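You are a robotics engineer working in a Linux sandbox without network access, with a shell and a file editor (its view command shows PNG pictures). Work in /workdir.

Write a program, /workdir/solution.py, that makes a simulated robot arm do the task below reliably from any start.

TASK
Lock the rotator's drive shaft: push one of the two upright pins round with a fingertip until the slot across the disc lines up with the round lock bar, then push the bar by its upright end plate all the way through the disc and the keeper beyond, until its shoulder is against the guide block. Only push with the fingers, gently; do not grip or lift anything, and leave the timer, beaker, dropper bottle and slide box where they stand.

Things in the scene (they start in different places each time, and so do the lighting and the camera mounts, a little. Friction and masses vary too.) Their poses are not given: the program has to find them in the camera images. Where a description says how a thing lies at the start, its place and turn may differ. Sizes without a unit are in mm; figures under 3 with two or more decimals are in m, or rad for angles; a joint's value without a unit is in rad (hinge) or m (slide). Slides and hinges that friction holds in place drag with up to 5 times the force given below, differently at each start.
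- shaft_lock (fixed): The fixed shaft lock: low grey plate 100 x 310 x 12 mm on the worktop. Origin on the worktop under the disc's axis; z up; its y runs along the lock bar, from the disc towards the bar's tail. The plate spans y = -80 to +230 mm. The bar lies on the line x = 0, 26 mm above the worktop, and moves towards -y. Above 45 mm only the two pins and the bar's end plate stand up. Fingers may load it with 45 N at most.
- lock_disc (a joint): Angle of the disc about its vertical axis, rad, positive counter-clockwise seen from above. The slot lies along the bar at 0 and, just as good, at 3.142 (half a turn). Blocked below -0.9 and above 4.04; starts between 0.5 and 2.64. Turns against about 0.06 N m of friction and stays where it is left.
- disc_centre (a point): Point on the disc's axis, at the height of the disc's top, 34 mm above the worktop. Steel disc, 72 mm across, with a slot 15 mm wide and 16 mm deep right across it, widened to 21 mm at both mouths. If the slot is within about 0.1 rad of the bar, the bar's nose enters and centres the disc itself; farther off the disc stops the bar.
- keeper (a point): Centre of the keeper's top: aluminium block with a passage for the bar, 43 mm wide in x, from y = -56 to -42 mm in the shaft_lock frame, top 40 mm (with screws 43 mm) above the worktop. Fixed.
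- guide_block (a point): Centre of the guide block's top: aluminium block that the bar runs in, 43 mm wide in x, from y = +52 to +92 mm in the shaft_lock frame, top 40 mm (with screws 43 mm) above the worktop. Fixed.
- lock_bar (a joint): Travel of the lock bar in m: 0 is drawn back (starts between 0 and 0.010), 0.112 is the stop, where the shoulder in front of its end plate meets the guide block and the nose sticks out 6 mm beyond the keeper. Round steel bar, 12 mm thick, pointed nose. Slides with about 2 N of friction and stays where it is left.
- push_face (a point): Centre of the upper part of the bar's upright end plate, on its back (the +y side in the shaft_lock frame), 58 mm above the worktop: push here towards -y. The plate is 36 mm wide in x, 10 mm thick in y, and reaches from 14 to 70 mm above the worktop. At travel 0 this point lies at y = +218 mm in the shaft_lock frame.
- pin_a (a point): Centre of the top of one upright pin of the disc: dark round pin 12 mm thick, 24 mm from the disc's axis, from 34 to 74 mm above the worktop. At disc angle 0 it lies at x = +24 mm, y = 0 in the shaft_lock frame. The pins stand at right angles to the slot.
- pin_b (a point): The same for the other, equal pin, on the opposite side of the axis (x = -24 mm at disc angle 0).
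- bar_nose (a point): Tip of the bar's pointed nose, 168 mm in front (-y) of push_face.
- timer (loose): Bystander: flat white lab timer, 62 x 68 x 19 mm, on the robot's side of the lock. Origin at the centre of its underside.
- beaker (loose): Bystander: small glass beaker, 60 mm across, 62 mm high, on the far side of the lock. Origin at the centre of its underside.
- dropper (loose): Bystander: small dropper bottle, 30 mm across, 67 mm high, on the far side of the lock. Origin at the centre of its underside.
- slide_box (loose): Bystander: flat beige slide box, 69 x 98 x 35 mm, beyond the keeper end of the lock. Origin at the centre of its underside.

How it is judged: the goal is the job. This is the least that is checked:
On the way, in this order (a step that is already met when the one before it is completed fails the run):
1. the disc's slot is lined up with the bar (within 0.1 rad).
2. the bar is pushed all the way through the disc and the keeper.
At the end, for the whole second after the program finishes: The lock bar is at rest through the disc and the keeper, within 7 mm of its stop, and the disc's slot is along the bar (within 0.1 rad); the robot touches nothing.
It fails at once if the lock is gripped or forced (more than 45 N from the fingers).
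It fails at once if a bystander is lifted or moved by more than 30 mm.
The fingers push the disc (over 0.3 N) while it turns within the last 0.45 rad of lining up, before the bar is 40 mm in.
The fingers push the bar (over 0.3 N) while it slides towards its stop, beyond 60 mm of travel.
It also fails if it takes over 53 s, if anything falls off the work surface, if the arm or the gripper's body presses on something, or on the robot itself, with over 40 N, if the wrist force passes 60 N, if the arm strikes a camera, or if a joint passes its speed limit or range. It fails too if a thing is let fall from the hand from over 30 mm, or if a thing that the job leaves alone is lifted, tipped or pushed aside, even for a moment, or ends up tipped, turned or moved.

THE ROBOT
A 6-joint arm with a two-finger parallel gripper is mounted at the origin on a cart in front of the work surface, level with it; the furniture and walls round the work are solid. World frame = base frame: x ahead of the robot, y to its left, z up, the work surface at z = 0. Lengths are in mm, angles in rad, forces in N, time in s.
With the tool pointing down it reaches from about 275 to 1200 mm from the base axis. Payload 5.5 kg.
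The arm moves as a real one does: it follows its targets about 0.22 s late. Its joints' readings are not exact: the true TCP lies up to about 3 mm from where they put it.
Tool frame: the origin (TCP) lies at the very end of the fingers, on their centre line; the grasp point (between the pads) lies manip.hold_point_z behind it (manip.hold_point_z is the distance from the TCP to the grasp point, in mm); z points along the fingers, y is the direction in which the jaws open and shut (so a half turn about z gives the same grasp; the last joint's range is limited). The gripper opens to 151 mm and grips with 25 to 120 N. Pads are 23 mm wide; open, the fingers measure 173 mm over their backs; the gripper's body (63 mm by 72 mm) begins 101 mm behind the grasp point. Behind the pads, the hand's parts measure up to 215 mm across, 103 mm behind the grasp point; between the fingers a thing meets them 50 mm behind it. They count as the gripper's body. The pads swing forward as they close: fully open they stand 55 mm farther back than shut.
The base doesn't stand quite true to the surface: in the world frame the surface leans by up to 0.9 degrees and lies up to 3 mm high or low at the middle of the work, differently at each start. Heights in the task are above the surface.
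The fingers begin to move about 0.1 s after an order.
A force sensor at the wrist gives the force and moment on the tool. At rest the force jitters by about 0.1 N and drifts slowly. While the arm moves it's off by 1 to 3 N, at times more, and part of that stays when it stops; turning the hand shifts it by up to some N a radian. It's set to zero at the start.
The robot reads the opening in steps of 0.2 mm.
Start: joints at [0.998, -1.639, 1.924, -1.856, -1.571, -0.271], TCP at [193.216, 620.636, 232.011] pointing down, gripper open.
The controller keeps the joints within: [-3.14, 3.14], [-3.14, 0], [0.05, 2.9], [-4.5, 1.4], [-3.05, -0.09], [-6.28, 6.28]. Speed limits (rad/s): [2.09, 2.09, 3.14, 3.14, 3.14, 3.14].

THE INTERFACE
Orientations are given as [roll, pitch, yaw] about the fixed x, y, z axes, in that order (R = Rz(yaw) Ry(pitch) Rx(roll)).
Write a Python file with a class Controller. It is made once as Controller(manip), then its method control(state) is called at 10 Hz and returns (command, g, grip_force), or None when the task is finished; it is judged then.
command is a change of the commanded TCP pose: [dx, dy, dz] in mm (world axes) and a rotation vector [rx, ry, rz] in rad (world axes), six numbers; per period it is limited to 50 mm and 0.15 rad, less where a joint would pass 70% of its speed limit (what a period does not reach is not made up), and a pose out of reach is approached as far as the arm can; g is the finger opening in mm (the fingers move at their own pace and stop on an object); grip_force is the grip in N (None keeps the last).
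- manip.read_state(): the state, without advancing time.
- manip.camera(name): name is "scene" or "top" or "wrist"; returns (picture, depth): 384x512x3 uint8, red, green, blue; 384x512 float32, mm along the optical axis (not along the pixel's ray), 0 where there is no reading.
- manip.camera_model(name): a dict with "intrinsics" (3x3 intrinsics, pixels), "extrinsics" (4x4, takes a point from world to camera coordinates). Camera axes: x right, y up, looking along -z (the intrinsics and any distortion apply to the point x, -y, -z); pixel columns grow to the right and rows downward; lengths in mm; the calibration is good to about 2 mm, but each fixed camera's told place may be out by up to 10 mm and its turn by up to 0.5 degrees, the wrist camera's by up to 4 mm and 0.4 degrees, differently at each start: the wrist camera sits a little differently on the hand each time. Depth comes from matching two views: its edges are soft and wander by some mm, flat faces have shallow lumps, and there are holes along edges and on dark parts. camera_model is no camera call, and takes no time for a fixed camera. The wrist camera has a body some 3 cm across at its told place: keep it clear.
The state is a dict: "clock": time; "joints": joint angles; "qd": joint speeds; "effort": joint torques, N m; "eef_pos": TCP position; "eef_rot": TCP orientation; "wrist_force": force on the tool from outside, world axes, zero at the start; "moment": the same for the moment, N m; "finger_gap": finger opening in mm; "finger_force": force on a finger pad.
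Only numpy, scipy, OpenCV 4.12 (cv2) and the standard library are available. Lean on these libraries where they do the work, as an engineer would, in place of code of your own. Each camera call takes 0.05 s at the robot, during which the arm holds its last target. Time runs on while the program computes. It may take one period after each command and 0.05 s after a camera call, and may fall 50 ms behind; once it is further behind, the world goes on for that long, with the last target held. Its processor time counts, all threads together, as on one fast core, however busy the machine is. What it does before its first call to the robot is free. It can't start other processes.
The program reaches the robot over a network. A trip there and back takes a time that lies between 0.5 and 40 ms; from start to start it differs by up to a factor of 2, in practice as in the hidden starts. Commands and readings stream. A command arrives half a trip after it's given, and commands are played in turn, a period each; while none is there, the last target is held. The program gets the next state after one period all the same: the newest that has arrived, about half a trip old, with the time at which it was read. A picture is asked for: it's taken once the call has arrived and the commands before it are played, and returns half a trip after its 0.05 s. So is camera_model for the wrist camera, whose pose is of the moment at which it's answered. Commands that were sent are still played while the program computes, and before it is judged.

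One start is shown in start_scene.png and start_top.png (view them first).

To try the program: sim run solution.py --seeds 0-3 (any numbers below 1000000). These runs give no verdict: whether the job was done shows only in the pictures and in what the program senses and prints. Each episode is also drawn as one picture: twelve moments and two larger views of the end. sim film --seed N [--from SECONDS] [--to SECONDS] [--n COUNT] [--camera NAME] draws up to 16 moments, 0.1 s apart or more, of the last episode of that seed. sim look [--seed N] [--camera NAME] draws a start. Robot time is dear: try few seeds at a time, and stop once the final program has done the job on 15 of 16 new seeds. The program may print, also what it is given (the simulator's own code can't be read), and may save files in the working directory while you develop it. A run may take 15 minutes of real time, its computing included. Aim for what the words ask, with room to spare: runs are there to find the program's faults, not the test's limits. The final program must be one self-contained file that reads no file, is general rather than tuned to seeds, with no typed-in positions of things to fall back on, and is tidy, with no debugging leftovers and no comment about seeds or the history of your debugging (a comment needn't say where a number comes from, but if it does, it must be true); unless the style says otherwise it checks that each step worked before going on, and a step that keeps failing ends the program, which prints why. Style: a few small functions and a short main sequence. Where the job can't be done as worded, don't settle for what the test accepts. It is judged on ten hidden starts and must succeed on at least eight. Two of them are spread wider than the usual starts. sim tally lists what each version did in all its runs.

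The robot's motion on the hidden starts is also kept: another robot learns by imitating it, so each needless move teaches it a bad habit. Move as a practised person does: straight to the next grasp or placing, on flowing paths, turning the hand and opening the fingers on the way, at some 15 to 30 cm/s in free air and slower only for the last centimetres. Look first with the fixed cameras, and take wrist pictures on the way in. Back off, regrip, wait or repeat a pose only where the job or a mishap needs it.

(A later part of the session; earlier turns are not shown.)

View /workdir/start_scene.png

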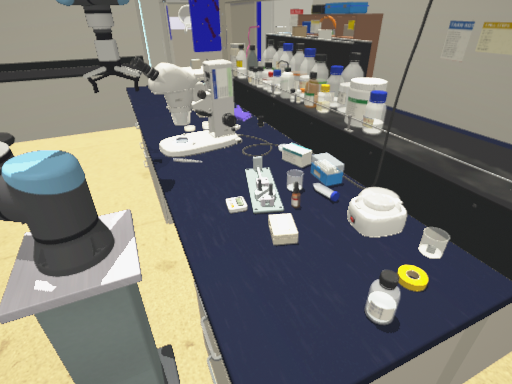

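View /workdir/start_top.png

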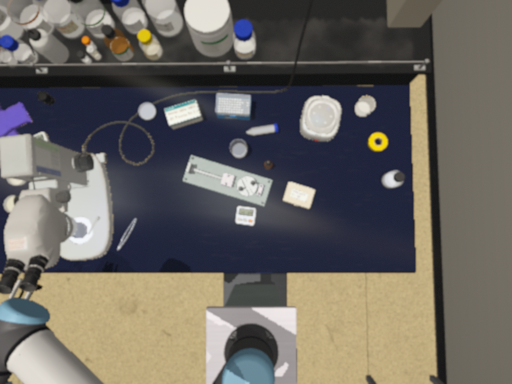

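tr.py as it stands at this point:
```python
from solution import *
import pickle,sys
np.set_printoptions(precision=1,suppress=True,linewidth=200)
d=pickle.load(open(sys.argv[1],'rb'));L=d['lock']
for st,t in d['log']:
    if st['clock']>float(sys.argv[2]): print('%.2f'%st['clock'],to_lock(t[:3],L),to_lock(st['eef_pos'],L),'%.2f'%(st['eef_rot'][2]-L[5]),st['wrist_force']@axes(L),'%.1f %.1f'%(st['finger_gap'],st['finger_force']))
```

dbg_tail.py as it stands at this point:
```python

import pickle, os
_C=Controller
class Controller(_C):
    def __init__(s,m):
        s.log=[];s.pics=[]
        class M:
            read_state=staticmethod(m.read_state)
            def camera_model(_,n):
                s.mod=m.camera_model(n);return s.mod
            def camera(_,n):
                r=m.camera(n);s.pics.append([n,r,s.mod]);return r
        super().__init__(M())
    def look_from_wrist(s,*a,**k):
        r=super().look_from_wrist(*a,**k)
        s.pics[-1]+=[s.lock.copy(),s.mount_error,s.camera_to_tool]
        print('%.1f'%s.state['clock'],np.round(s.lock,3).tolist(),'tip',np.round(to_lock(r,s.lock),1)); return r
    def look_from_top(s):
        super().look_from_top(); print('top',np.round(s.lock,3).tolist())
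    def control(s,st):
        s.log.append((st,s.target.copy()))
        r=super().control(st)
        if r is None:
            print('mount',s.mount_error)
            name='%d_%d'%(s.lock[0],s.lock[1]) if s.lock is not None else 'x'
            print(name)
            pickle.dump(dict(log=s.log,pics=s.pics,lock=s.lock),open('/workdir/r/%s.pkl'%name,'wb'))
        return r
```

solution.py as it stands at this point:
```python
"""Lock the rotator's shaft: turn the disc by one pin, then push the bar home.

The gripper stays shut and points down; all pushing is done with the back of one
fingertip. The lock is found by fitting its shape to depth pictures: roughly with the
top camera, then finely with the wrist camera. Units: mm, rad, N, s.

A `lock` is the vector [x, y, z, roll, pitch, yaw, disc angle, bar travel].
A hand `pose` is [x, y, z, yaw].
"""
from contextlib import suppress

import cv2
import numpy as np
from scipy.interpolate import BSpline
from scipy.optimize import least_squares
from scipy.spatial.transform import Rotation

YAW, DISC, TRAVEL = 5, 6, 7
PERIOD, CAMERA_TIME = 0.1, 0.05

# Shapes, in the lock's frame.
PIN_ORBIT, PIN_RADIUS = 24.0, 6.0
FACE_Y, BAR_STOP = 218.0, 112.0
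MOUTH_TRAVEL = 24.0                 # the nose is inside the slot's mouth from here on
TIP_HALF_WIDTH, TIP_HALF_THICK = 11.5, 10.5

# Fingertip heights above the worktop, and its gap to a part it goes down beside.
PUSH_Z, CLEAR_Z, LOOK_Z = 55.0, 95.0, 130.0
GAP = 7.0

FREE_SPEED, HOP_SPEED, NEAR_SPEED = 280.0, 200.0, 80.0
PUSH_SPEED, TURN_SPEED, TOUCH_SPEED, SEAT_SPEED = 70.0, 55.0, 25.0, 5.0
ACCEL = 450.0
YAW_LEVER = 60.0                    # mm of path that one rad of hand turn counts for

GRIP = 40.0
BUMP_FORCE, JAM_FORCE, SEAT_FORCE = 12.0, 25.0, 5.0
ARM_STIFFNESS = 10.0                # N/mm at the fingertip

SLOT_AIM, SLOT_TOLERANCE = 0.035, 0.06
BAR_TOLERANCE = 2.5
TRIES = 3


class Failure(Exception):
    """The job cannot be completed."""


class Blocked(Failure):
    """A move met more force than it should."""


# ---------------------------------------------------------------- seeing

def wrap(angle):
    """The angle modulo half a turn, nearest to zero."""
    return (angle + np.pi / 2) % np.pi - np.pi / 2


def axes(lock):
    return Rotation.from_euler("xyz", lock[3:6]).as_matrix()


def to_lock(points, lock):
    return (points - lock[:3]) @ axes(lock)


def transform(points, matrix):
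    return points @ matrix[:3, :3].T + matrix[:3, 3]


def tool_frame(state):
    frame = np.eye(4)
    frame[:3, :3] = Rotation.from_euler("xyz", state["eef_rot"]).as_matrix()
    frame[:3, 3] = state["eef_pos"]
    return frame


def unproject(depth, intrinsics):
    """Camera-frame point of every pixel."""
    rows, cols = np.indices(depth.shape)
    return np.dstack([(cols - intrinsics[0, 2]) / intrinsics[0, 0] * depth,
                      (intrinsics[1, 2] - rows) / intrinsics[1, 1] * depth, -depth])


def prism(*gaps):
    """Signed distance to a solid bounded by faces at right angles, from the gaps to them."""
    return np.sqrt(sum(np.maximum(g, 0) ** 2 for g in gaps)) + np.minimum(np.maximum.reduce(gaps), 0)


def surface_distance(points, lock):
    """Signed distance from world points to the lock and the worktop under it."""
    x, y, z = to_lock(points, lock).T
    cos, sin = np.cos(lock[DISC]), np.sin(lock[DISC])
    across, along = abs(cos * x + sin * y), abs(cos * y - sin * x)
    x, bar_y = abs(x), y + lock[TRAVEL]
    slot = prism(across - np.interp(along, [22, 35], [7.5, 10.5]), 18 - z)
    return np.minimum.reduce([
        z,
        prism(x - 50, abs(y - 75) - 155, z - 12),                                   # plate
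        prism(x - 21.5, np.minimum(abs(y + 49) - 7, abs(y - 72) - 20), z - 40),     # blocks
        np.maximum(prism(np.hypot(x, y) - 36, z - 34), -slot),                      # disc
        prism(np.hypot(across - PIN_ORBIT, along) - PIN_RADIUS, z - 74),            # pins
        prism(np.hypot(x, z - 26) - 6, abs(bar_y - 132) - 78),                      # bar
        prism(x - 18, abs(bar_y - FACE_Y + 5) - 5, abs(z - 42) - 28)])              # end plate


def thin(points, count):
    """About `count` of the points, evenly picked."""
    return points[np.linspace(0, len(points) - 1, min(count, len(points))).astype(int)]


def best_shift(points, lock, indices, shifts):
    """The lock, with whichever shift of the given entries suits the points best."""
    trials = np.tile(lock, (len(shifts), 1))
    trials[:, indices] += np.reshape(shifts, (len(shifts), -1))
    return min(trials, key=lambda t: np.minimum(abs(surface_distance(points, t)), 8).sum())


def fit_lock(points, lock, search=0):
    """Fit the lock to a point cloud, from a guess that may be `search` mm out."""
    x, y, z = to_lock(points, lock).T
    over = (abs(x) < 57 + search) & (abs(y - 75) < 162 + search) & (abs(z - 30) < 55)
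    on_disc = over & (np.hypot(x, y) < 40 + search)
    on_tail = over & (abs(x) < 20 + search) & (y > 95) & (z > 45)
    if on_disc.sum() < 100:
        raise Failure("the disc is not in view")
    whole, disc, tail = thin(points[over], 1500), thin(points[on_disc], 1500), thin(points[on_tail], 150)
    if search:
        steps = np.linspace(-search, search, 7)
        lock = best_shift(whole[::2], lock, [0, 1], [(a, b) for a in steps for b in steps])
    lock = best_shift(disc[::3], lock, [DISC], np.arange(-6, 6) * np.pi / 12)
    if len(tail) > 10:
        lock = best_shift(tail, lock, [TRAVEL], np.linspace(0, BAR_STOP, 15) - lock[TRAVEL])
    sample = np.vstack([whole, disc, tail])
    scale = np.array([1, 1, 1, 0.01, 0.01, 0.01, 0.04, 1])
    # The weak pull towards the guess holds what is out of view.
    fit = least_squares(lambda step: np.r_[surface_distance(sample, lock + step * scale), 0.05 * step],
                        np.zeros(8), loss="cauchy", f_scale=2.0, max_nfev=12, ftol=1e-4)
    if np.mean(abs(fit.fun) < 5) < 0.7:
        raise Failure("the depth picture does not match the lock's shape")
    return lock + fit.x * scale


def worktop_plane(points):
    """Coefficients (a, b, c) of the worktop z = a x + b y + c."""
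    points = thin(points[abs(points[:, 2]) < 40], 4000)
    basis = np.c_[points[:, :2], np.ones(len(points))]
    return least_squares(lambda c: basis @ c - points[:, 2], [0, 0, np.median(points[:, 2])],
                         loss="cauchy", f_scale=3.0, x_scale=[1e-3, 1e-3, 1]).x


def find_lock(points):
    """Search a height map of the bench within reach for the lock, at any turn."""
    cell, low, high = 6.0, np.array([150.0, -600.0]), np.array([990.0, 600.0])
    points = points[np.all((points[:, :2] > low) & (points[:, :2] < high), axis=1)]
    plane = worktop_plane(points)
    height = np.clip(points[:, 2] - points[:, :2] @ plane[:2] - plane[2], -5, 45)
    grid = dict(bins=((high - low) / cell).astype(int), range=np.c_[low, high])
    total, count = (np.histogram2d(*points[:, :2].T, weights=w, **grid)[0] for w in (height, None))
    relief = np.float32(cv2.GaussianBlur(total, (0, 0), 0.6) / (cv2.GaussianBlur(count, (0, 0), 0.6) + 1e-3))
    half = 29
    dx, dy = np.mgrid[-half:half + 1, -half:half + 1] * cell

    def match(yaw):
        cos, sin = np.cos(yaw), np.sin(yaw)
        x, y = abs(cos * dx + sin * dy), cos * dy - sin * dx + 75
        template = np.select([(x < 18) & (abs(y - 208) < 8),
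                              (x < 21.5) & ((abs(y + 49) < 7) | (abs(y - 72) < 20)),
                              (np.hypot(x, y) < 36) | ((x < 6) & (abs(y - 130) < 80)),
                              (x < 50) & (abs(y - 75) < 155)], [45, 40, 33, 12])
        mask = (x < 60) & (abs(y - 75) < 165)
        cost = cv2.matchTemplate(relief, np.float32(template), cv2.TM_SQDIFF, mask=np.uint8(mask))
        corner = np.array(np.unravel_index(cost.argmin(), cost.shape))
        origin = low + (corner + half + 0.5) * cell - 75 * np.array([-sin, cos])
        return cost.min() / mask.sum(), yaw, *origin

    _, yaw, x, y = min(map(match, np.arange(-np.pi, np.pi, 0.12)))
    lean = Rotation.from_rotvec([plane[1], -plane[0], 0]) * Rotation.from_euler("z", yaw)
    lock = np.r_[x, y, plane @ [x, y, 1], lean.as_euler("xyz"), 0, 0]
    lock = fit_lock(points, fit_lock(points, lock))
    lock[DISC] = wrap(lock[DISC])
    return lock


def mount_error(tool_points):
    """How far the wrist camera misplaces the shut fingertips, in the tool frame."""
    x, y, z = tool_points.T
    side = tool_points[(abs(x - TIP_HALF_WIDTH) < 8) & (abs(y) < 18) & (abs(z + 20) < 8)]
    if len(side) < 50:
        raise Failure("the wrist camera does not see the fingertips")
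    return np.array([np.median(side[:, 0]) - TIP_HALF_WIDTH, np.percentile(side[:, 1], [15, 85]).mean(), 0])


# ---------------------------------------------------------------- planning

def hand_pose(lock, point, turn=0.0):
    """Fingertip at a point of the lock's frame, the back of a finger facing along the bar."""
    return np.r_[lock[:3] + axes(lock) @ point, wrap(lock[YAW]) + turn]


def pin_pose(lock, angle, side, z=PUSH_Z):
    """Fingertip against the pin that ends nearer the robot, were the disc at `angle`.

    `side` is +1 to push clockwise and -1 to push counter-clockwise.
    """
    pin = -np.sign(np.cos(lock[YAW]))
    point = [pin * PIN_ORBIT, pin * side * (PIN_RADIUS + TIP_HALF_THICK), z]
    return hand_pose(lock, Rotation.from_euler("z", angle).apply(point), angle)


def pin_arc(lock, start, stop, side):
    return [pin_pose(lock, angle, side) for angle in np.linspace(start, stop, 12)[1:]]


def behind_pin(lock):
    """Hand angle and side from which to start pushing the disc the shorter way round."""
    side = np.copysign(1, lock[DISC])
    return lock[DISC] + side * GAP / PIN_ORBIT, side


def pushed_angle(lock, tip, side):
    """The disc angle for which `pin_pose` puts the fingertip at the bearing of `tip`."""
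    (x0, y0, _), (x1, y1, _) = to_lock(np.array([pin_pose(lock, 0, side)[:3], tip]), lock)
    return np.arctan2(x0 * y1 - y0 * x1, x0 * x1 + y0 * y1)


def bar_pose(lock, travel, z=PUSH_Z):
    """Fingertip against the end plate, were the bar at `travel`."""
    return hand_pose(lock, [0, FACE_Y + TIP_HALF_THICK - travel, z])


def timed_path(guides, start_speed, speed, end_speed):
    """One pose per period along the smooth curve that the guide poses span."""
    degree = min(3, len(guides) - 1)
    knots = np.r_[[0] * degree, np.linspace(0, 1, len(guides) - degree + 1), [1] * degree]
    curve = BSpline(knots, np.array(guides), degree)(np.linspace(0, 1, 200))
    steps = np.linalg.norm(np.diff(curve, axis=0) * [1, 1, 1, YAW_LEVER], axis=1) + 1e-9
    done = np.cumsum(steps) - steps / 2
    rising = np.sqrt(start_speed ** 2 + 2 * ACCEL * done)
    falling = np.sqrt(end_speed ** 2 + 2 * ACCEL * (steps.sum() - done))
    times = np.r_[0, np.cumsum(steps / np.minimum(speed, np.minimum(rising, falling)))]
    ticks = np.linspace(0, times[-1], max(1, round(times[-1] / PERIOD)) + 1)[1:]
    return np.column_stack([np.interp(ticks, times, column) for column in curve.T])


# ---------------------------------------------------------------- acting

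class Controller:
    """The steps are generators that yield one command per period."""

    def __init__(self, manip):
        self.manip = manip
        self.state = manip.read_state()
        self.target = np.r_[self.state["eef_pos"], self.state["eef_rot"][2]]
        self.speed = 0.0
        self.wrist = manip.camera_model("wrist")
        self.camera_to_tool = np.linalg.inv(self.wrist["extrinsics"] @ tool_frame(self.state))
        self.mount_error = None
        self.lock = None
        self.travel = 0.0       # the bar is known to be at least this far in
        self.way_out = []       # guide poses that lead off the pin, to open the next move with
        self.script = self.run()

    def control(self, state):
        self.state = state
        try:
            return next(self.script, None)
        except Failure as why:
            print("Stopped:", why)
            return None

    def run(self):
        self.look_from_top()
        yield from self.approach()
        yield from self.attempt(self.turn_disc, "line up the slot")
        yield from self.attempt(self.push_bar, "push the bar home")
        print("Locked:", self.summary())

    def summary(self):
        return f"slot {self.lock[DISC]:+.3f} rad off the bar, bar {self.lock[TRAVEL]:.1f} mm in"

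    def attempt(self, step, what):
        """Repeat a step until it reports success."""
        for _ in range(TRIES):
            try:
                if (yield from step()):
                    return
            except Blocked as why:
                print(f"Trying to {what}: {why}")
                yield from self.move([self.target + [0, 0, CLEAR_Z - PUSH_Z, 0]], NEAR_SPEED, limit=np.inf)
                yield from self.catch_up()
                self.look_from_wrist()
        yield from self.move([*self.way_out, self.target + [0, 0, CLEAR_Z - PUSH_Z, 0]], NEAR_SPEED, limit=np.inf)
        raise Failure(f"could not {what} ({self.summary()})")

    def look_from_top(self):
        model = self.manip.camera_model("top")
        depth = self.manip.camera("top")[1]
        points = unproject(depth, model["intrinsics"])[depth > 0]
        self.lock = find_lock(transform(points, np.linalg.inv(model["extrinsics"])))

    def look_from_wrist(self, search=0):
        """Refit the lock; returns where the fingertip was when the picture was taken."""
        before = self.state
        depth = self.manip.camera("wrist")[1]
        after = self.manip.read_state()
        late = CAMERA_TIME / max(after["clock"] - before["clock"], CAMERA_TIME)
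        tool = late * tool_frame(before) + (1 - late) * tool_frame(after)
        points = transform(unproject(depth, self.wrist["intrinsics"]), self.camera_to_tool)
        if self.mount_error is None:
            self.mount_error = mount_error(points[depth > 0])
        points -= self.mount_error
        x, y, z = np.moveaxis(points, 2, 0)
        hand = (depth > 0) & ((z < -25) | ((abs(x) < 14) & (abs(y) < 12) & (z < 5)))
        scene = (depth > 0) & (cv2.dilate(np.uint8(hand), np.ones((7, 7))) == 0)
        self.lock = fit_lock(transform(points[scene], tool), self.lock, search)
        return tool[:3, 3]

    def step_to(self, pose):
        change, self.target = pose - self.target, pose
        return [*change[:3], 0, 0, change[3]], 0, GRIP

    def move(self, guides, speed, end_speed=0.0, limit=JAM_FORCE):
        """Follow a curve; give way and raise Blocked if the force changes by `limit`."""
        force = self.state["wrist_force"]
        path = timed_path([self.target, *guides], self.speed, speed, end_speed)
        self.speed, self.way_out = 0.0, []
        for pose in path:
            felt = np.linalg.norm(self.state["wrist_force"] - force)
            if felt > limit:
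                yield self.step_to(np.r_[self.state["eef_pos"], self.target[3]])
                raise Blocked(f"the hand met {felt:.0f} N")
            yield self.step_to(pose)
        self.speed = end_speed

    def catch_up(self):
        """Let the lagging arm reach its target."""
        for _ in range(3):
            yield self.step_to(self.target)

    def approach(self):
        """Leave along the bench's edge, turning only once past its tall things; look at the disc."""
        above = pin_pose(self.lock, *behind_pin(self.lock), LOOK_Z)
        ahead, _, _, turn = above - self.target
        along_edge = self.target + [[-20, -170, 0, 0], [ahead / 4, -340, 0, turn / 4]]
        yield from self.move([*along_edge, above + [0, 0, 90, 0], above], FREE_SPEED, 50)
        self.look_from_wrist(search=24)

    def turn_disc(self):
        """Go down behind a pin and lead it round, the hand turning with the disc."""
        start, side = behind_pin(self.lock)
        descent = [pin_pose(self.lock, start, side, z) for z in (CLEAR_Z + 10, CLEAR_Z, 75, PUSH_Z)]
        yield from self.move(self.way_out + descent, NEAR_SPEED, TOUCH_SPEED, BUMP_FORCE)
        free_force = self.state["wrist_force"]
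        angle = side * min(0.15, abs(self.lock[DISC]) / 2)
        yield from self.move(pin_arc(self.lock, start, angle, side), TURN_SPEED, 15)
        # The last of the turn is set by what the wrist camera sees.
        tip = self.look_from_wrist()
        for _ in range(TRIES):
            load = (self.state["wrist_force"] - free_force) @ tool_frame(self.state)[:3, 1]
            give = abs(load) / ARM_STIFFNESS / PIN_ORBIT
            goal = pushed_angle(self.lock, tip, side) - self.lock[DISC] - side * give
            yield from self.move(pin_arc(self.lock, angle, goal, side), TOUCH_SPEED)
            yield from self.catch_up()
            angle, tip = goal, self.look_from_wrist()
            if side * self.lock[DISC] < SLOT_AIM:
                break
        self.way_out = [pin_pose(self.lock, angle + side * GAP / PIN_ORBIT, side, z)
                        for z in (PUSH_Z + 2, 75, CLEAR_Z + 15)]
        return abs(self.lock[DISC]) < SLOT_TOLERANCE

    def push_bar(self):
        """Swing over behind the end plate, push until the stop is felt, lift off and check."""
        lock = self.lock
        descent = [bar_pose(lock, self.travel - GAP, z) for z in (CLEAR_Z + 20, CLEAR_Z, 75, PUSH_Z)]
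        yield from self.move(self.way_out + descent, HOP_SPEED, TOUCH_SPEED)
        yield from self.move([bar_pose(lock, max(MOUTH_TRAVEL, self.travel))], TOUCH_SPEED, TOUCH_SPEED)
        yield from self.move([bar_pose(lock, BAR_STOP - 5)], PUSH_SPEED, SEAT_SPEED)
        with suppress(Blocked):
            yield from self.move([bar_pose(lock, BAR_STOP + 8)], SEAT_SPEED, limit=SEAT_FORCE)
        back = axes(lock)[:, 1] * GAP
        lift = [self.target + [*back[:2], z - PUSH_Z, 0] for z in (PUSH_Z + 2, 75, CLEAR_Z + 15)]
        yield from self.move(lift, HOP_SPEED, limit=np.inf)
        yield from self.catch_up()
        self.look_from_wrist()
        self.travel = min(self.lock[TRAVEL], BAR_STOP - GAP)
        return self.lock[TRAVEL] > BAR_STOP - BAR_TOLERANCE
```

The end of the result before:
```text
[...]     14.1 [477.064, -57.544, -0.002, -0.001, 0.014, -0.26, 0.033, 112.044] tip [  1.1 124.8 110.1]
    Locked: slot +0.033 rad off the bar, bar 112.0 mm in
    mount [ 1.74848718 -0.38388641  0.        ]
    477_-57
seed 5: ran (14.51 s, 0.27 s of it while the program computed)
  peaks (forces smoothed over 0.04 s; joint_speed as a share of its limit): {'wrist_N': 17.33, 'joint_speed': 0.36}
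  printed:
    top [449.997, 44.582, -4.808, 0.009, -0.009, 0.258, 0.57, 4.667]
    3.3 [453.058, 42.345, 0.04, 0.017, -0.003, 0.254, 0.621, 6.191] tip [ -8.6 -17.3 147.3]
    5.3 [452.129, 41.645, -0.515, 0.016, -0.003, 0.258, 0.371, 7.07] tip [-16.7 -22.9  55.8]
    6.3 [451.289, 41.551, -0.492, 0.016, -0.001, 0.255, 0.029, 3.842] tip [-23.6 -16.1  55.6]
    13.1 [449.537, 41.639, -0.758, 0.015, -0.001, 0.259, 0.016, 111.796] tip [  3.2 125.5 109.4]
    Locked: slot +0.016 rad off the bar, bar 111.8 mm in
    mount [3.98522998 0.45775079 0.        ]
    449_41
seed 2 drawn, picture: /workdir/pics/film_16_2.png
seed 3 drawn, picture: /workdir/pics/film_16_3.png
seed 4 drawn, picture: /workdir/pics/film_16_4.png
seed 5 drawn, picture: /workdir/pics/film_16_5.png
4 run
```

```bash
cd /workdir; python3 - <<'E'
s=open('solution.py').read()
s=s.replace("TIP_HALF_WIDTH, TIP_HALF_THICK = 11.5, 10.5\n","""
# The shut fingertips: half their thickness over the backs, and the tool-frame (x, y) at
# which a well-mounted wrist camera shows the middle of their side.
TIP_HALF_THICK = 11.0
TIP_SIDE = np.array([12.0, -1.5])
""")
s=s.replace("abs(x - TIP_HALF_WIDTH) < 8) & (abs(y) < 18)","abs(x - TIP_SIDE[0]) < 9) & (abs(y) < 20)")
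s=s.replace("""    return np.array([np.median(side[:, 0]) - TIP_HALF_WIDTH, np.percentile(side[:, 1], [15, 85]).mean(), 0])""","""    middle = np.median(side[:, 0]), np.percentile(side[:, 1], [15, 85]).mean()
    return np.r_[middle - TIP_SIDE, 0]""")
open('solution.py','w').write(s)
E
python3 tr.py r/459_-18.pkl 3.4 | cut -c1-110
```

View /workdir/pics/film_16_3.png

```text
3.42 [ -0.1 -34.9 138.3] [ -3.9 -16.  167.9] 0.95 [ 0.  -0.7  0. ] 0.0 0.0
3.52 [ -0.  -35.4 131. ] [ -1.8 -25.7 154.9] 0.95 [-0.  -0.4 -0.2] 0.0 0.0
3.74 [  0.8 -33.9 124.2] [ -0.3 -33.8 135.7] 0.95 [ 0.1 -0.1  0.2] 0.0 0.0
3.84 [  1.6 -32.3 116.5] [  0.2 -34.3 131. ] 0.95 [-0.1 -0.3  0.2] 0.0 0.0
3.94 [  2.3 -30.9 108.7] [  0.8 -33.8 125.1] 0.96 [-0.   0.3  0.5] 0.0 0.0
4.04 [  2.8 -30.  100.7] [  1.5 -32.7 118.2] 0.96 [ 0.1 -0.5  0.1] -0.0 0.0
4.14 [  2.9 -29.8  92.8] [  2.1 -31.6 110.8] 0.97 [ 0.3 -0.2 -0.5] 0.0 0.0
4.24 [  2.9 -29.9  84.8] [  2.6 -30.8 103.1] 0.97 [ 0.4 -0.1 -0.2] 0.0 0.0
4.34 [  2.9 -29.9  76.8] [  2.8 -30.3  95.2] 0.97 [-0.2 -0.6 -0.4] -0.0 0.0
4.44 [  2.9 -29.9  68.8] [  2.9 -30.1  87.3] 0.98 [-0.3  0.1  0.2] 0.0 0.0
4.54 [  2.9 -29.9  60.9] [  3.  -30.1  79.3] 0.98 [-0.2  0.5 -0.2] -0.0 0.0
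4.64 [  2.9 -29.9  56.2] [  3.  -30.   71.4] 0.98 [-0.3  0.6 -0.2] 0.0 0.0
4.74 [  1.  -29.8  56.2] [  2.9 -29.9  64.4] 0.98 [ 0.1  0.1 -0.8] 0.0 0.0
4.84 [ -1.3 -29.6  56.2] [  2.3 -29.9  60. ] 0.96 [ 0.1  0.3 -1.3] 0.0 0.0
4.94 [ -3.5 -29.2  56.2] [  0.9 -29.7  57.8] 0.91 [-0.4  0.2 -0.6] 0.0 0.0
5.04 [ -5.8 -28.6  56.2] [ -0.9 -29.6  56.9] 0.85 [ 0.3 -0.1 -0.4] 0.0 0.0
5.14 [ -7.9 -27.9  56.2] [ -2.9 -29.2  56.5] 0.77 [ 0.1 -0.1  0.1] 0.0 0.0
5.24 [-10.  -26.9  56.2] [ -5.1 -28.7  56.3] 0.70 [ 0.1 -0.9  0.4] 0.0 0.0
5.34 [-12.1 -25.9  56.2] [ -7.  -28.2  56.3] 0.62 [ 3.2 -3.1 -4. ] -0.0 2.1
5.44 [-14.  -24.6  56.2] [ -9.1 -27.4  56.3] 0.54 [ 2.7 -4.  -3. ] -0.0 2.2
5.54 [-15.8 -23.2  56.2] [-11.2 -26.4  56.3] 0.46 [ 2.2 -4.8 -4. ] -0.0 2.4
5.64 [-17.6 -21.7  56.1] [-13.2 -25.3  56.3] 0.38 [ 0.6 -5.7 -2.6] -0.0 2.5
5.74 [-18.7 -20.6  56.1] [-15.1 -24.   56.3] 0.30 [-0.8 -5.5 -1.8] -0.0 2.6
5.96 [-19.9 -20.2  55.8] [-17.9 -21.8  56.3] 0.18 [-1.7 -5.7 -0.5] -0.0 2.5
6.06 [-20.6 -19.5  55.8] [-18.6 -21.3  56.3] 0.15 [-0.9 -4.9  0.9] -0.0 2.3
6.16 [-21.2 -18.7  55.8] [-19.3 -20.8  56.3] 0.12 [ 0.4 -4.7  1.3] -0.0 2.1
6.26 [-21.8 -17.9  55.8] [-19.9 -20.2  56.3] 0.09 [ 0.9 -3.6  1.8] -0.0 2.0
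6.36 [-22.3 -17.   55.8] [-20.6 -19.5  56.3] 0.06 [ 0.8 -3.8  1.8] -0.0 2.0
6.46 [-22.8 -16.4  55.8] [-21.2 -18.7  56.2] 0.03 [ 0.5 -4.5  2.4] -0.0 2.1
6.56 [-22.8 -16.4  55.8] [-21.8 -18.   56.2] -0.01 [-0.2 -4.2  2.8] -0.0 2.1
6.66 [-22.8 -16.4  55.8] [-22.1 -17.5  56.2] -0.03 [-0.4 -3.8  2.8] -0.0 2.1
6.76 [-22.8 -16.4  55.8] [-22.3 -17.3  56.2] -0.04 [-0.4 -4.1  3.1] -0.0 2.1
6.92 [-21.9 -17.6  56.2] [-22.4 -17.1  56.2] -0.04 [-0.7 -4.1  2.9] -0.0 2.0
7.03 [-19.9 -20.2  58.6] [-22.3 -17.3  56.3] -0.03 [-0.6 -2.9  1.3] -0.0 1.2
7.12 [-18.  -22.6  68.3] [-21.6 -18.   56.9] 0.03 [ 0.4 -0.  -1.7] -0.0 0.0
7.22 [-17.8 -22.   85.5] [-20.3 -19.7  60.7] 0.11 [ 0.5 -0.3 -1.6] -0.0 0.0
7.33 [-16.7  -7.6  98.8] [-19.  -20.7  69.5] 0.17 [-0.4 -1.7 -0.5] 0.0 0.0
7.42 [-15.3  11.8 104.3] [-17.7 -17.2  81.6] 0.20 [ 0.2 -1.  -0.1] 0.0 0.0
7.53 [-13.7  31.8 107.3] [-16.3  -6.8  92.3] 0.21 [ 0.7 -1.5 -0.1] 0.0 0.0
7.62 [-12.2  51.9 109.3] [-14.8   8.7  99.8] 0.20 [ 0.4 -0.5  0.1] 0.0 0.0
7.72 [-10.7  72.  110.7] [-13.3  26.8 104.6] 0.19 [-0.3 -1.2  0.3] 0.0 0.0
7.83 [ -9.1  92.2 111.7] [-11.8  46.1 107.6] 0.17 [-0.7 -1.2  0.5] 0.0 0.0
7.92 [ -7.6 112.4 112.4] [-10.2  65.9 109.6] 0.16 [-0.6 -0.   0.8] 0.0 0.0
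8.03 [ -6.  132.6 112.7] [ -8.7  85.9 111. ] 0.14 [-0.7  0.1  0.5] 0.0 0.0
8.12 [ -4.5 152.8 112.8] [ -7.1 106.  111.9] 0.12 [ 0.  -0.7  0.6] 0.0 0.0
8.22 [ -2.9 173.  112.5] [ -5.6 126.1 112.4] 0.10 [-0.4  0.   0.1] 0.0 0.0
8.32 [ -1.4 193.2 111.6] [ -4.1 146.3 112.5] 0.08 [ 0.1 -0.5  0.4] -0.0 0.0
8.43 [  0.2 213.3 109.6] [ -2.5 166.4 112.2] 0.06 [-0.3 -1.2  0.3] 0.0 0.0
8.53 [  1.6 232.  102.9] [ -0.9 186.5 111.3] 0.04 [ 0.4 -0.5  0.3] 0.0 0.0
8.62 [  1.8 234.4  84.7] [  0.7 205.9 108.4] 0.03 [0.3 0.9 1.2] -0.0 0.0
8.72 [  1.8 234.4  70.5] [  1.8 220.2 100.3] 0.01 [0.7 1.  0.1] -0.0 0.0
8.82 [  1.8 234.4  60.9] [  2. 228.  88.] 0.01 [-0.6  0.9 -0.4] -0.0 0.0
8.93 [  1.8 234.4  55.9] [  2.  231.6  75.9] 0.00 [ 0.3 -0.3 -0.6] -0.0 0.0
9.03 [  1.8 231.8  55.9] [  1.9 233.2  66.4] 0.00 [ 0.6  0.2 -0.9] -0.0 0.0
9.12 [  1.8 229.3  55.9] [  1.7 233.1  60.6] -0.00 [ 0.  -0.2 -0.7] 0.0 0.0
9.22 [  1.8 226.7  55.9] [  1.8 231.8  58. ] -0.00 [-0.1  0.1 -0.4] 0.0 0.0
9.32 [  1.8 224.1  55.9] [  1.8 229.7  56.8] -0.00 [-0.4 -0.3 -0.2] 0.0 0.0
9.43 [  1.8 221.5  55.9] [  1.8 227.3  56.3] -0.00 [-0.3 -0.  -0. ] 0.0 0.0
9.53 [  1.8 218.9  55.9] [  1.8 225.2  56. ] -0.00 [-1.2  8.9  4.5] -0.0 4.5
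9.62 [  1.8 216.3  55.9] [  1.9 222.9  56. ] -0.00 [-2.3  8.8  6.3] -0.0 4.4
9.72 [  1.8 213.8  55.9] [  1.9 220.4  56. ] -0.00 [-2.5  8.7  6.9] -0.0 4.5
9.82 [  1.8 211.2  55.9] [  1.9 217.8  56. ] -0.00 [-2.7  8.8  7.2] -0.0 4.5
9.93 [  1.8 208.6  55.9] [  1.9 215.2  56.1] -0.00 [-2.5  8.7  7.9] -0.0 4.5
10.03 [  1.8 206.   55.9] [  2.  212.6  56.1] -0.00 [-2.7  9.2  7.7] 0.0 4.5
10.12 [  1.8 203.4  55.9] [  2.  210.   56.1] -0.00 [-2.8  9.1  8. ] 0.0 4.5
10.22 [  1.8 198.8  55.9] [  2.  207.4  56.1] -0.00 [-2.2  8.8  7.9] -0.0 4.5
10.32 [  1.8 191.9  55.9] [  2.  204.1  56.1] -0.00 [-2.8  9.   8.1] 0.0 4.5
10.43 [  1.8 185.   55.9] [  2.1 199.6  56.1] -0.00 [-2.8  9.1  7.9] 0.0 4.5
10.53 [  1.8 178.1  55.9] [  2.1 193.8  56.1] -0.00 [-1.8  9.2  7.4] 0.0 4.5
10.62 [  1.8 171.2  55.9] [  2.1 187.4  56.1] -0.00 [-1.5  8.7  7.1] 0.0 4.5
10.72 [  1.7 164.3  55.9] [  2.2 180.7  56.1] -0.00 [-0.5  9.   7.4] 0.0 4.5
10.82 [  1.7 157.4  55.9] [  2.2 173.9  56.2] -0.00 [-0.8  9.7  8.2] 0.0 4.5
10.93 [  1.7 150.5  55.9] [  2.3 167.   56.2] -0.00 [-0.1  9.1  7.6] 0.0 4.5
11.03 [  1.7 143.6  55.9] [  2.3 160.1  56.2] -0.00 [0.2 9.1 7.7] 0.0 4.5
11.12 [  1.7 136.8  55.9] [  2.4 153.2  56.2] -0.00 [1.1 9.4 6.9] 0.0 4.5
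11.22 [  1.7 129.9  55.8] [  2.4 146.3  56.2] -0.00 [1.1 9.3 7.8] 0.0 4.5
11.32 [  1.7 123.4  55.8] [  2.4 139.4  56.2] -0.00 [1.4 9.2 7. ] 0.0 4.5
11.43 [  1.7 120.4  55.8] [  2.4 132.7  56.2] -0.00 [2.2 8.7 7.1] -0.0 4.5
11.53 [  1.7 119.9  55.8] [  2.5 127.2  56.3] -0.00 [2.4 8.7 7.3] -0.0 4.5
11.62 [  1.7 119.4  55.8] [  2.5 123.6  56.3] -0.00 [3.1 8.6 6.8] -0.0 4.4
11.72 [  1.7 118.9  55.8] [  2.5 121.6  56.3] -0.00 [3.3 8.8 6.9] -0.0 4.4
11.82 [  1.7 118.4  55.8] [  2.5 120.5  56.3] -0.00 [3.4 8.7 6.6] -0.0 4.4
11.93 [  1.7 117.9  55.8] [  2.5 119.7  56.3] -0.00 [3.7 8.8 6.8] -0.0 4.4
12.03 [  1.7 117.4  55.8] [  2.5 119.1  56.3] -0.00 [3.5 8.8 6.8] -0.0 4.4
12.12 [  1.7 116.9  55.8] [  2.5 118.5  56.3] -0.00 [3.6 8.8 6.9] -0.0 4.4
12.22 [  1.7 116.4  55.8] [  2.5 118.   56.3] -0.00 [3.5 8.9 6.9] -0.0 4.4
12.32 [  1.7 115.9  55.8] [  2.5 117.5  56.3] -0.00 [3.7 8.7 6.9] -0.0 4.4
12.43 [  1.7 115.4  55.8] [  2.5 117.2  56.3] -0.00 [ 3.1 13.7  9.6] 0.0 7.0
12.53 [  2.5 117.2  56.3] [  2.5 117.1  56.3] -0.00 [ 2.4 17.5 11.9] 0.0 8.8
12.62 [  2.5 119.4  57.5] [  2.6 117.3  56.3] -0.00 [ 1.3 13.4  8.9] 0.0 6.8
12.72 [  2.6 122.2  63.7] [  2.4 117.8  56.7] -0.00 [ 1.1  1.6 -1.6] -0.0 0.8
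12.82 [  2.7 123.8  74.8] [  2.3 119.3  58.9] -0.00 [-0.2 -0.2 -1.1] -0.0 0.0
12.93 [  2.9 124.4  89.5] [  2.4 121.3  64.6] -0.00 [ 0.6  0.  -1.5] 0.0 0.0
13.03 [  3.  124.5 101.1] [  2.7 122.7  74.1] -0.00 [ 0.4 -0.1 -0.2] 0.0 0.0
13.12 [  3.1 124.6 108.3] [  3.  123.6  85.5] -0.00 [-0.4 -0.4  0.4] 0.0 0.0
13.22 [  3.1 124.6 111.2] [  3.3 124.   95.9] -0.00 [-0.6 -0.1  0.4] 0.0 0.0
13.32 [  3.1 124.6 111.2] [  3.4 124.3 103.4] -0.00 [-0.3 -0.2  0.9] 0.0 0.0
13.43 [  3.1 124.6 111.2] [  3.4 124.4 107.7] -0.00 [-0.3 -0.3  0.6] 0.0 0.0
13.53 [  3.1 124.6 111.2] [  3.3 124.5 109.7] -0.00 [ 0.  -0.3 -0.3] 0.0 0.0
```

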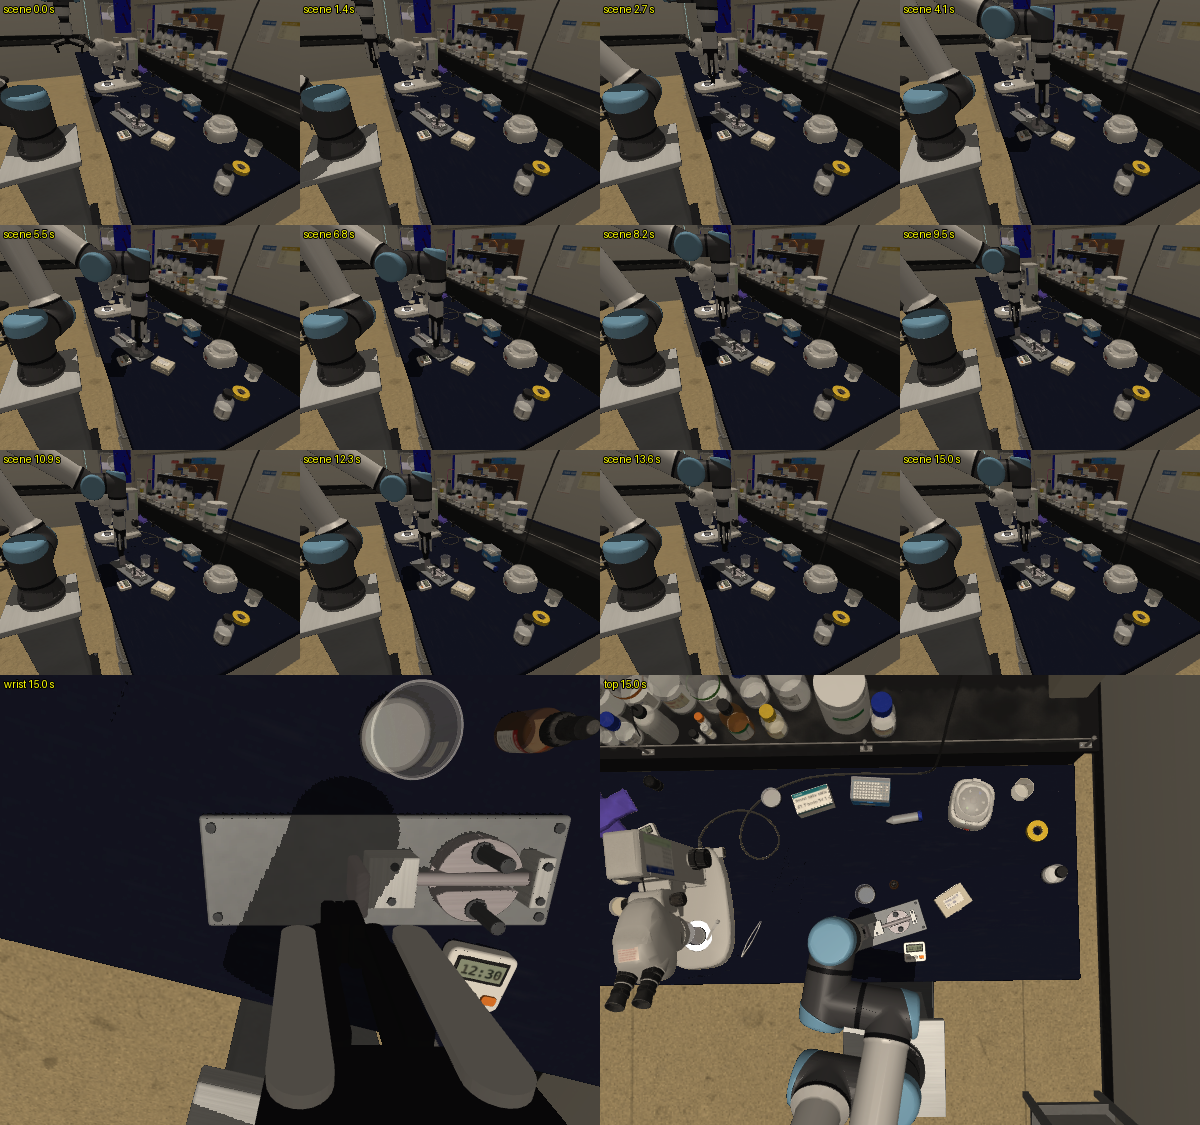

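```bash
cd /workdir; python3 - <<'E'
s=open('solution.py').read()
def rep(a,b):
    global s
    assert s.count(a)==1,a
    s=s.replace(a,b)
rep('''def timed_path(''','''def lift_off(pose, back):
    """Guide poses that draw back from a contact along `back`, then rise clear of the lock."""
    return [pose + [*GAP * back[:2], z - PUSH_Z, 0] for z in (PUSH_Z + 2, 75, CLEAR_Z, CLEAR_Z + 15)]


def timed_path(''')
rep('''        self.way_out = [pin_pose(self.lock, angle + side * GAP / PIN_ORBIT, side, z)
                        for z in (PUSH_Z + 2, 75, CLEAR_Z + 15)]
''','''        self.way_out = lift_off(self.target, side * tool_frame(self.state)[:3, 1])
''')
rep('''        back = axes(lock)[:, 1] * GAP
        lift = [self.target + [*back[:2], z - PUSH_Z, 0] for z in (PUSH_Z + 2, 75, CLEAR_Z + 15)]
        yield from self.move(lift, HOP_SPEED, limit=np.inf)
''','''        yield from self.move(lift_off(self.target, axes(lock)[:, 1]), HOP_SPEED, limit=np.inf)
''')
rep('''        descent = [bar_pose(lock, self.travel - GAP, z) for z in (CLEAR_Z + 20, CLEAR_Z, 75, PUSH_Z)]
''','''        descent = [bar_pose(lock, self.travel - gaps * GAP, z)
                   for gaps, z in ((2, CLEAR_Z + 15), (2, CLEAR_Z - 5), (1.5, 70), (1, PUSH_Z))]
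''')
rep("280.0, 200.0, 80.0","280.0, 220.0, 110.0")
rep("FREE_SPEED, 50)","FREE_SPEED, 70)")
open('solution.py','w').write(s)
E
cat > chk.py <<'E'
import solution as S, pickle,glob,numpy as np
from solution import *
ols=S.least_squares
def ls(*a,**k):
    f=ols(*a,**k)
    if len(f.x)==8: print('%.2f'%np.mean(abs(f.fun)<5),end=' ')
    return f
S.least_squares=ls
for f in glob.glob('r/*.pkl'):
    d=pickle.load(open(f,'rb'));n,(im,dep),m=d['pics'][0]
    L=find_lock(transform(unproject(dep,m['intrinsics'])[dep>0],np.linalg.inv(m['extrinsics'])))
    n,(im,dep),m,L1,me,C=d['pics'][1]
    K=d['pics'][1][2]['intrinsics']
    print(f)
E
python3 chk.py; rm r/*; sed -i 's/s.pics.append(\[n,r,s.mod\])/s.pics.append([n,r,s.mod if n=="top" else s.wrist])/' dbg_tail.py
cat >> dbg_tail.py <<'E'
_ols=least_squares
def least_squares(*a,**k):
    f=_ols(*a,**k)
    if len(f.x)==8: print('%.2f'%np.mean(abs(f.fun)<5),end=' ')
    return f
_me=mount_error
def mount_error(p):
    x,y,z=p.T;print('n',((abs(x-12)<9)&(abs(y)<20)&(abs(z+20)<8)).sum(),end=' ');return _me(p)
E
cat solution.py dbg_tail.py > dbg.py; sim run dbg.py --seeds 10-15
```

```text
0.93 0.93 r/449_41.pkl
0.95 0.95 r/477_-57.pkl
0.94 0.94 r/459_-18.pkl
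0.93 0.94 r/584_-146.pkl
seed 10: ran (16.49 s, 0.36 s of it while the program computed)
  peaks (forces smoothed over 0.04 s; joint_speed as a share of its limit): {'wrist_N': 18.44, 'joint_speed': 0.36}
  printed:
    0.92 0.94 top [514.97, -85.131, 2.748, -0.004, -0.003, -0.305, 1.551, 1.188]
    n 330 0.99 3.8 [514.376, -90.073, 0.207, 0.005, 0.016, -0.308, 1.605, 1.188] tip [  9.9  -4.1 157.8]
    1.00 6.9 [514.997, -89.566, -0.02, 0.009, 0.016, -0.306, 0.325, 1.188] tip [-17.2 -24.1  55.9]
    1.00 7.8 [515.197, -89.577, -0.032, 0.01, 0.015, -0.307, 0.031, 0.466] tip [-23.6 -17.7  55.7]
    0.99 15.1 [514.017, -88.571, -1.086, 0.008, 0.014, -0.306, 0.016, 112.107] tip [  2.  123.  110.6]
    Locked: slot +0.016 rad off the bar, bar 112.1 mm in
    mount [-1.61720243 -1.46281752  0.        ]
    514_-88
seed 11: ran (15.39 s, 0.37 s of it while the program computed)
  peaks (forces smoothed over 0.04 s; joint_speed as a share of its limit): {'wrist_N': 20.5, 'joint_speed': 0.38}
  printed:
    0.94 0.94 top [494.959, -95.765, -8.953, -0.007, -0.004, -0.252, 0.757, 8.217]
    n 278 0.98 3.7 [507.69, -95.457, -2.187, -0.003, -0.008, -0.272, 0.821, 8.914] tip [-15.9 -23.7 148.4]
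    1.00 5.7 [507.069, -95.171, -2.829, -0.006, -0.005, -0.273, 0.373, 9.576] tip [-16.9 -24.2  55.8]
    1.00 6.8 [506.742, -95.072, -2.876, -0.005, -0.002, -0.267, -0.002, 9.693] tip [-24.5 -16.3  55.6]
    0.99 14.0 [505.112, -94.459, -2.332, -0.006, -0.002, -0.268, -0.006, 112.217] tip [  2.5 123.2 108.7]
    Locked: slot -0.006 rad off the bar, bar 112.2 mm in
    mount [-2.7207294  2.4055935  0.       ]
    505_-94
seed 12: ran (15.44 s, 0.3 s of it while the program computed)
  peaks (forces smoothed over 0.04 s; joint_speed as a share of its limit): {'wrist_N': 19.43, 'joint_speed': 0.33}
  printed:
    0.92 0.93 top [556.129, 129.23, -4.425, -0.005, -0.023, -0.115, 1.247, 2.581]
    n 258 0.98 3.2 [554.34, 119.771, 3.654, -0.004, -0.005, -0.113, 1.265, 4.536] tip [  5.5  -9.9 148.6]
    1.00 5.8 [554.72, 119.63, 3.242, -0.001, -0.006, -0.112, 0.297, 2.654] tip [-17.7 -23.   55.7]
    1.00 6.8 [554.692, 119.692, 3.192, -0.0, -0.005, -0.11, 0.018, 3.408] tip [-23.8 -17.1  55.3]
    0.99 14.0 [552.856, 120.409, 2.48, -0.002, -0.006, -0.108, -0.004, 112.179] tip [  3.7 122.8 110.5]
    Locked: slot -0.004 rad off the bar, bar 112.2 mm in
    mount [2.09883226 0.22317815 0.        ]
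    552_120
seed 13: ran (14.66 s, 0.23 s of it while the program computed)
  peaks (forces smoothed over 0.04 s; joint_speed as a share of its limit): {'wrist_N': 11.82, 'joint_speed': 0.33}
  printed:
    0.93 0.94 top [582.954, 72.511, -1.363, 0.003, 0.003, 0.357, 0.671, 5.963]
    n 320 0.99 3.4 [573.672, 67.439, 1.721, 0.012, 0.003, 0.348, 0.67, 10.418] tip [  5.5 -16.6 152.8]
    1.00 5.4 [573.596, 67.03, 1.72, 0.009, 0.003, 0.35, 0.307, 10.499] tip [-16.9 -23.6  55.2]
    1.00 6.1 [573.449, 67.137, 1.732, 0.008, 0.004, 0.349, 0.018, 9.671] tip [-23.3 -17.9  55.3]
    0.99 13.3 [572.307, 66.663, 1.614, 0.007, 0.006, 0.352, -0.001, 111.874] tip [  1.7 123.5 109. ]
    Locked: slot -0.001 rad off the bar, bar 111.9 mm in
    mount [0.81450836 3.8188557  0.        ]
    572_66
seed 14: ran (15.7 s, 0.29 s of it while the program computed)
  peaks (forces smoothed over 0.04 s; joint_speed as a share of its limit): {'wrist_N': 20.3, 'joint_speed': 0.33}
  printed:
    0.94 0.95 top [538.625, -38.452, 0.567, -0.009, 0.002, -0.096, -1.288, 6.35]
    n 294 0.99 3.6 [540.285, -47.538, -0.296, -0.002, -0.006, -0.116, -1.254, 2.649] tip [  7.5  40.9 154.6]
    0.99 6.3 [539.987, -47.825, 0.518, 0.0, -0.006, -0.115, -0.387, 14.79] tip [-16.8  24.4  54.3]
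    0.99 7.3 [540.054, -48.186, 0.617, 0.001, -0.007, -0.111, -0.004, 14.369] tip [-25.1  16.5  54.7]
    0.99 14.3 [538.669, -46.99, -0.198, 0.001, -0.004, -0.113, 0.008, 112.03] tip [  2.4 122.8 110.1]
    Locked: slot +0.008 rad off the bar, bar 112.0 mm in
    mount [-0.97468584  2.11131675  0.        ]
    538_-46
seed 15: ran (15.47 s, 0.26 s of it while the program computed)
  peaks (forces smoothed over 0.04 s; joint_speed as a share of its limit): {'wrist_N': 16.26, 'joint_speed': 0.38}
  printed:
    0.94 0.94 top [513.937, 32.997, -0.837, 0.014, 0.022, -0.409, -1.427, 1.573]
    n 289 0.99 3.4 [515.677, 30.711, -0.068, 0.02, 0.007, -0.423, -1.414, 1.573] tip [  9.5  28.1 154.4]
    0.99 6.3 [514.219, 29.665, -0.138, 0.016, 0.014, -0.426, -0.421, 0.788] tip [-17.   25.4  55.2]
    1.00 7.3 [514.096, 29.379, -0.081, 0.014, 0.013, -0.424, 0.013, 0.607] tip [-25.7  15.7  55. ]
    0.99 14.0 [512.441, 30.599, -0.415, 0.013, 0.015, -0.423, 0.018, 111.883] tip [  2.3 125.7 109.9]
    Locked: slot +0.018 rad off the bar, bar 111.9 mm in
    mount [ 0.82658258 -2.05457967  0.        ]
    512_30
seed 10 drawn, picture: /workdir/pics/film_22_10.png
seed 11 drawn, picture: /workdir/pics/film_22_11.png
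seed 12 drawn, picture: /workdir/pics/film_22_12.png
seed 13 drawn, picture: /workdir/pics/film_22_13.png
seed 14 drawn, picture: /workdir/pics/film_22_14.png
seed 15 drawn, picture: /workdir/pics/film_22_15.png
6 run
```

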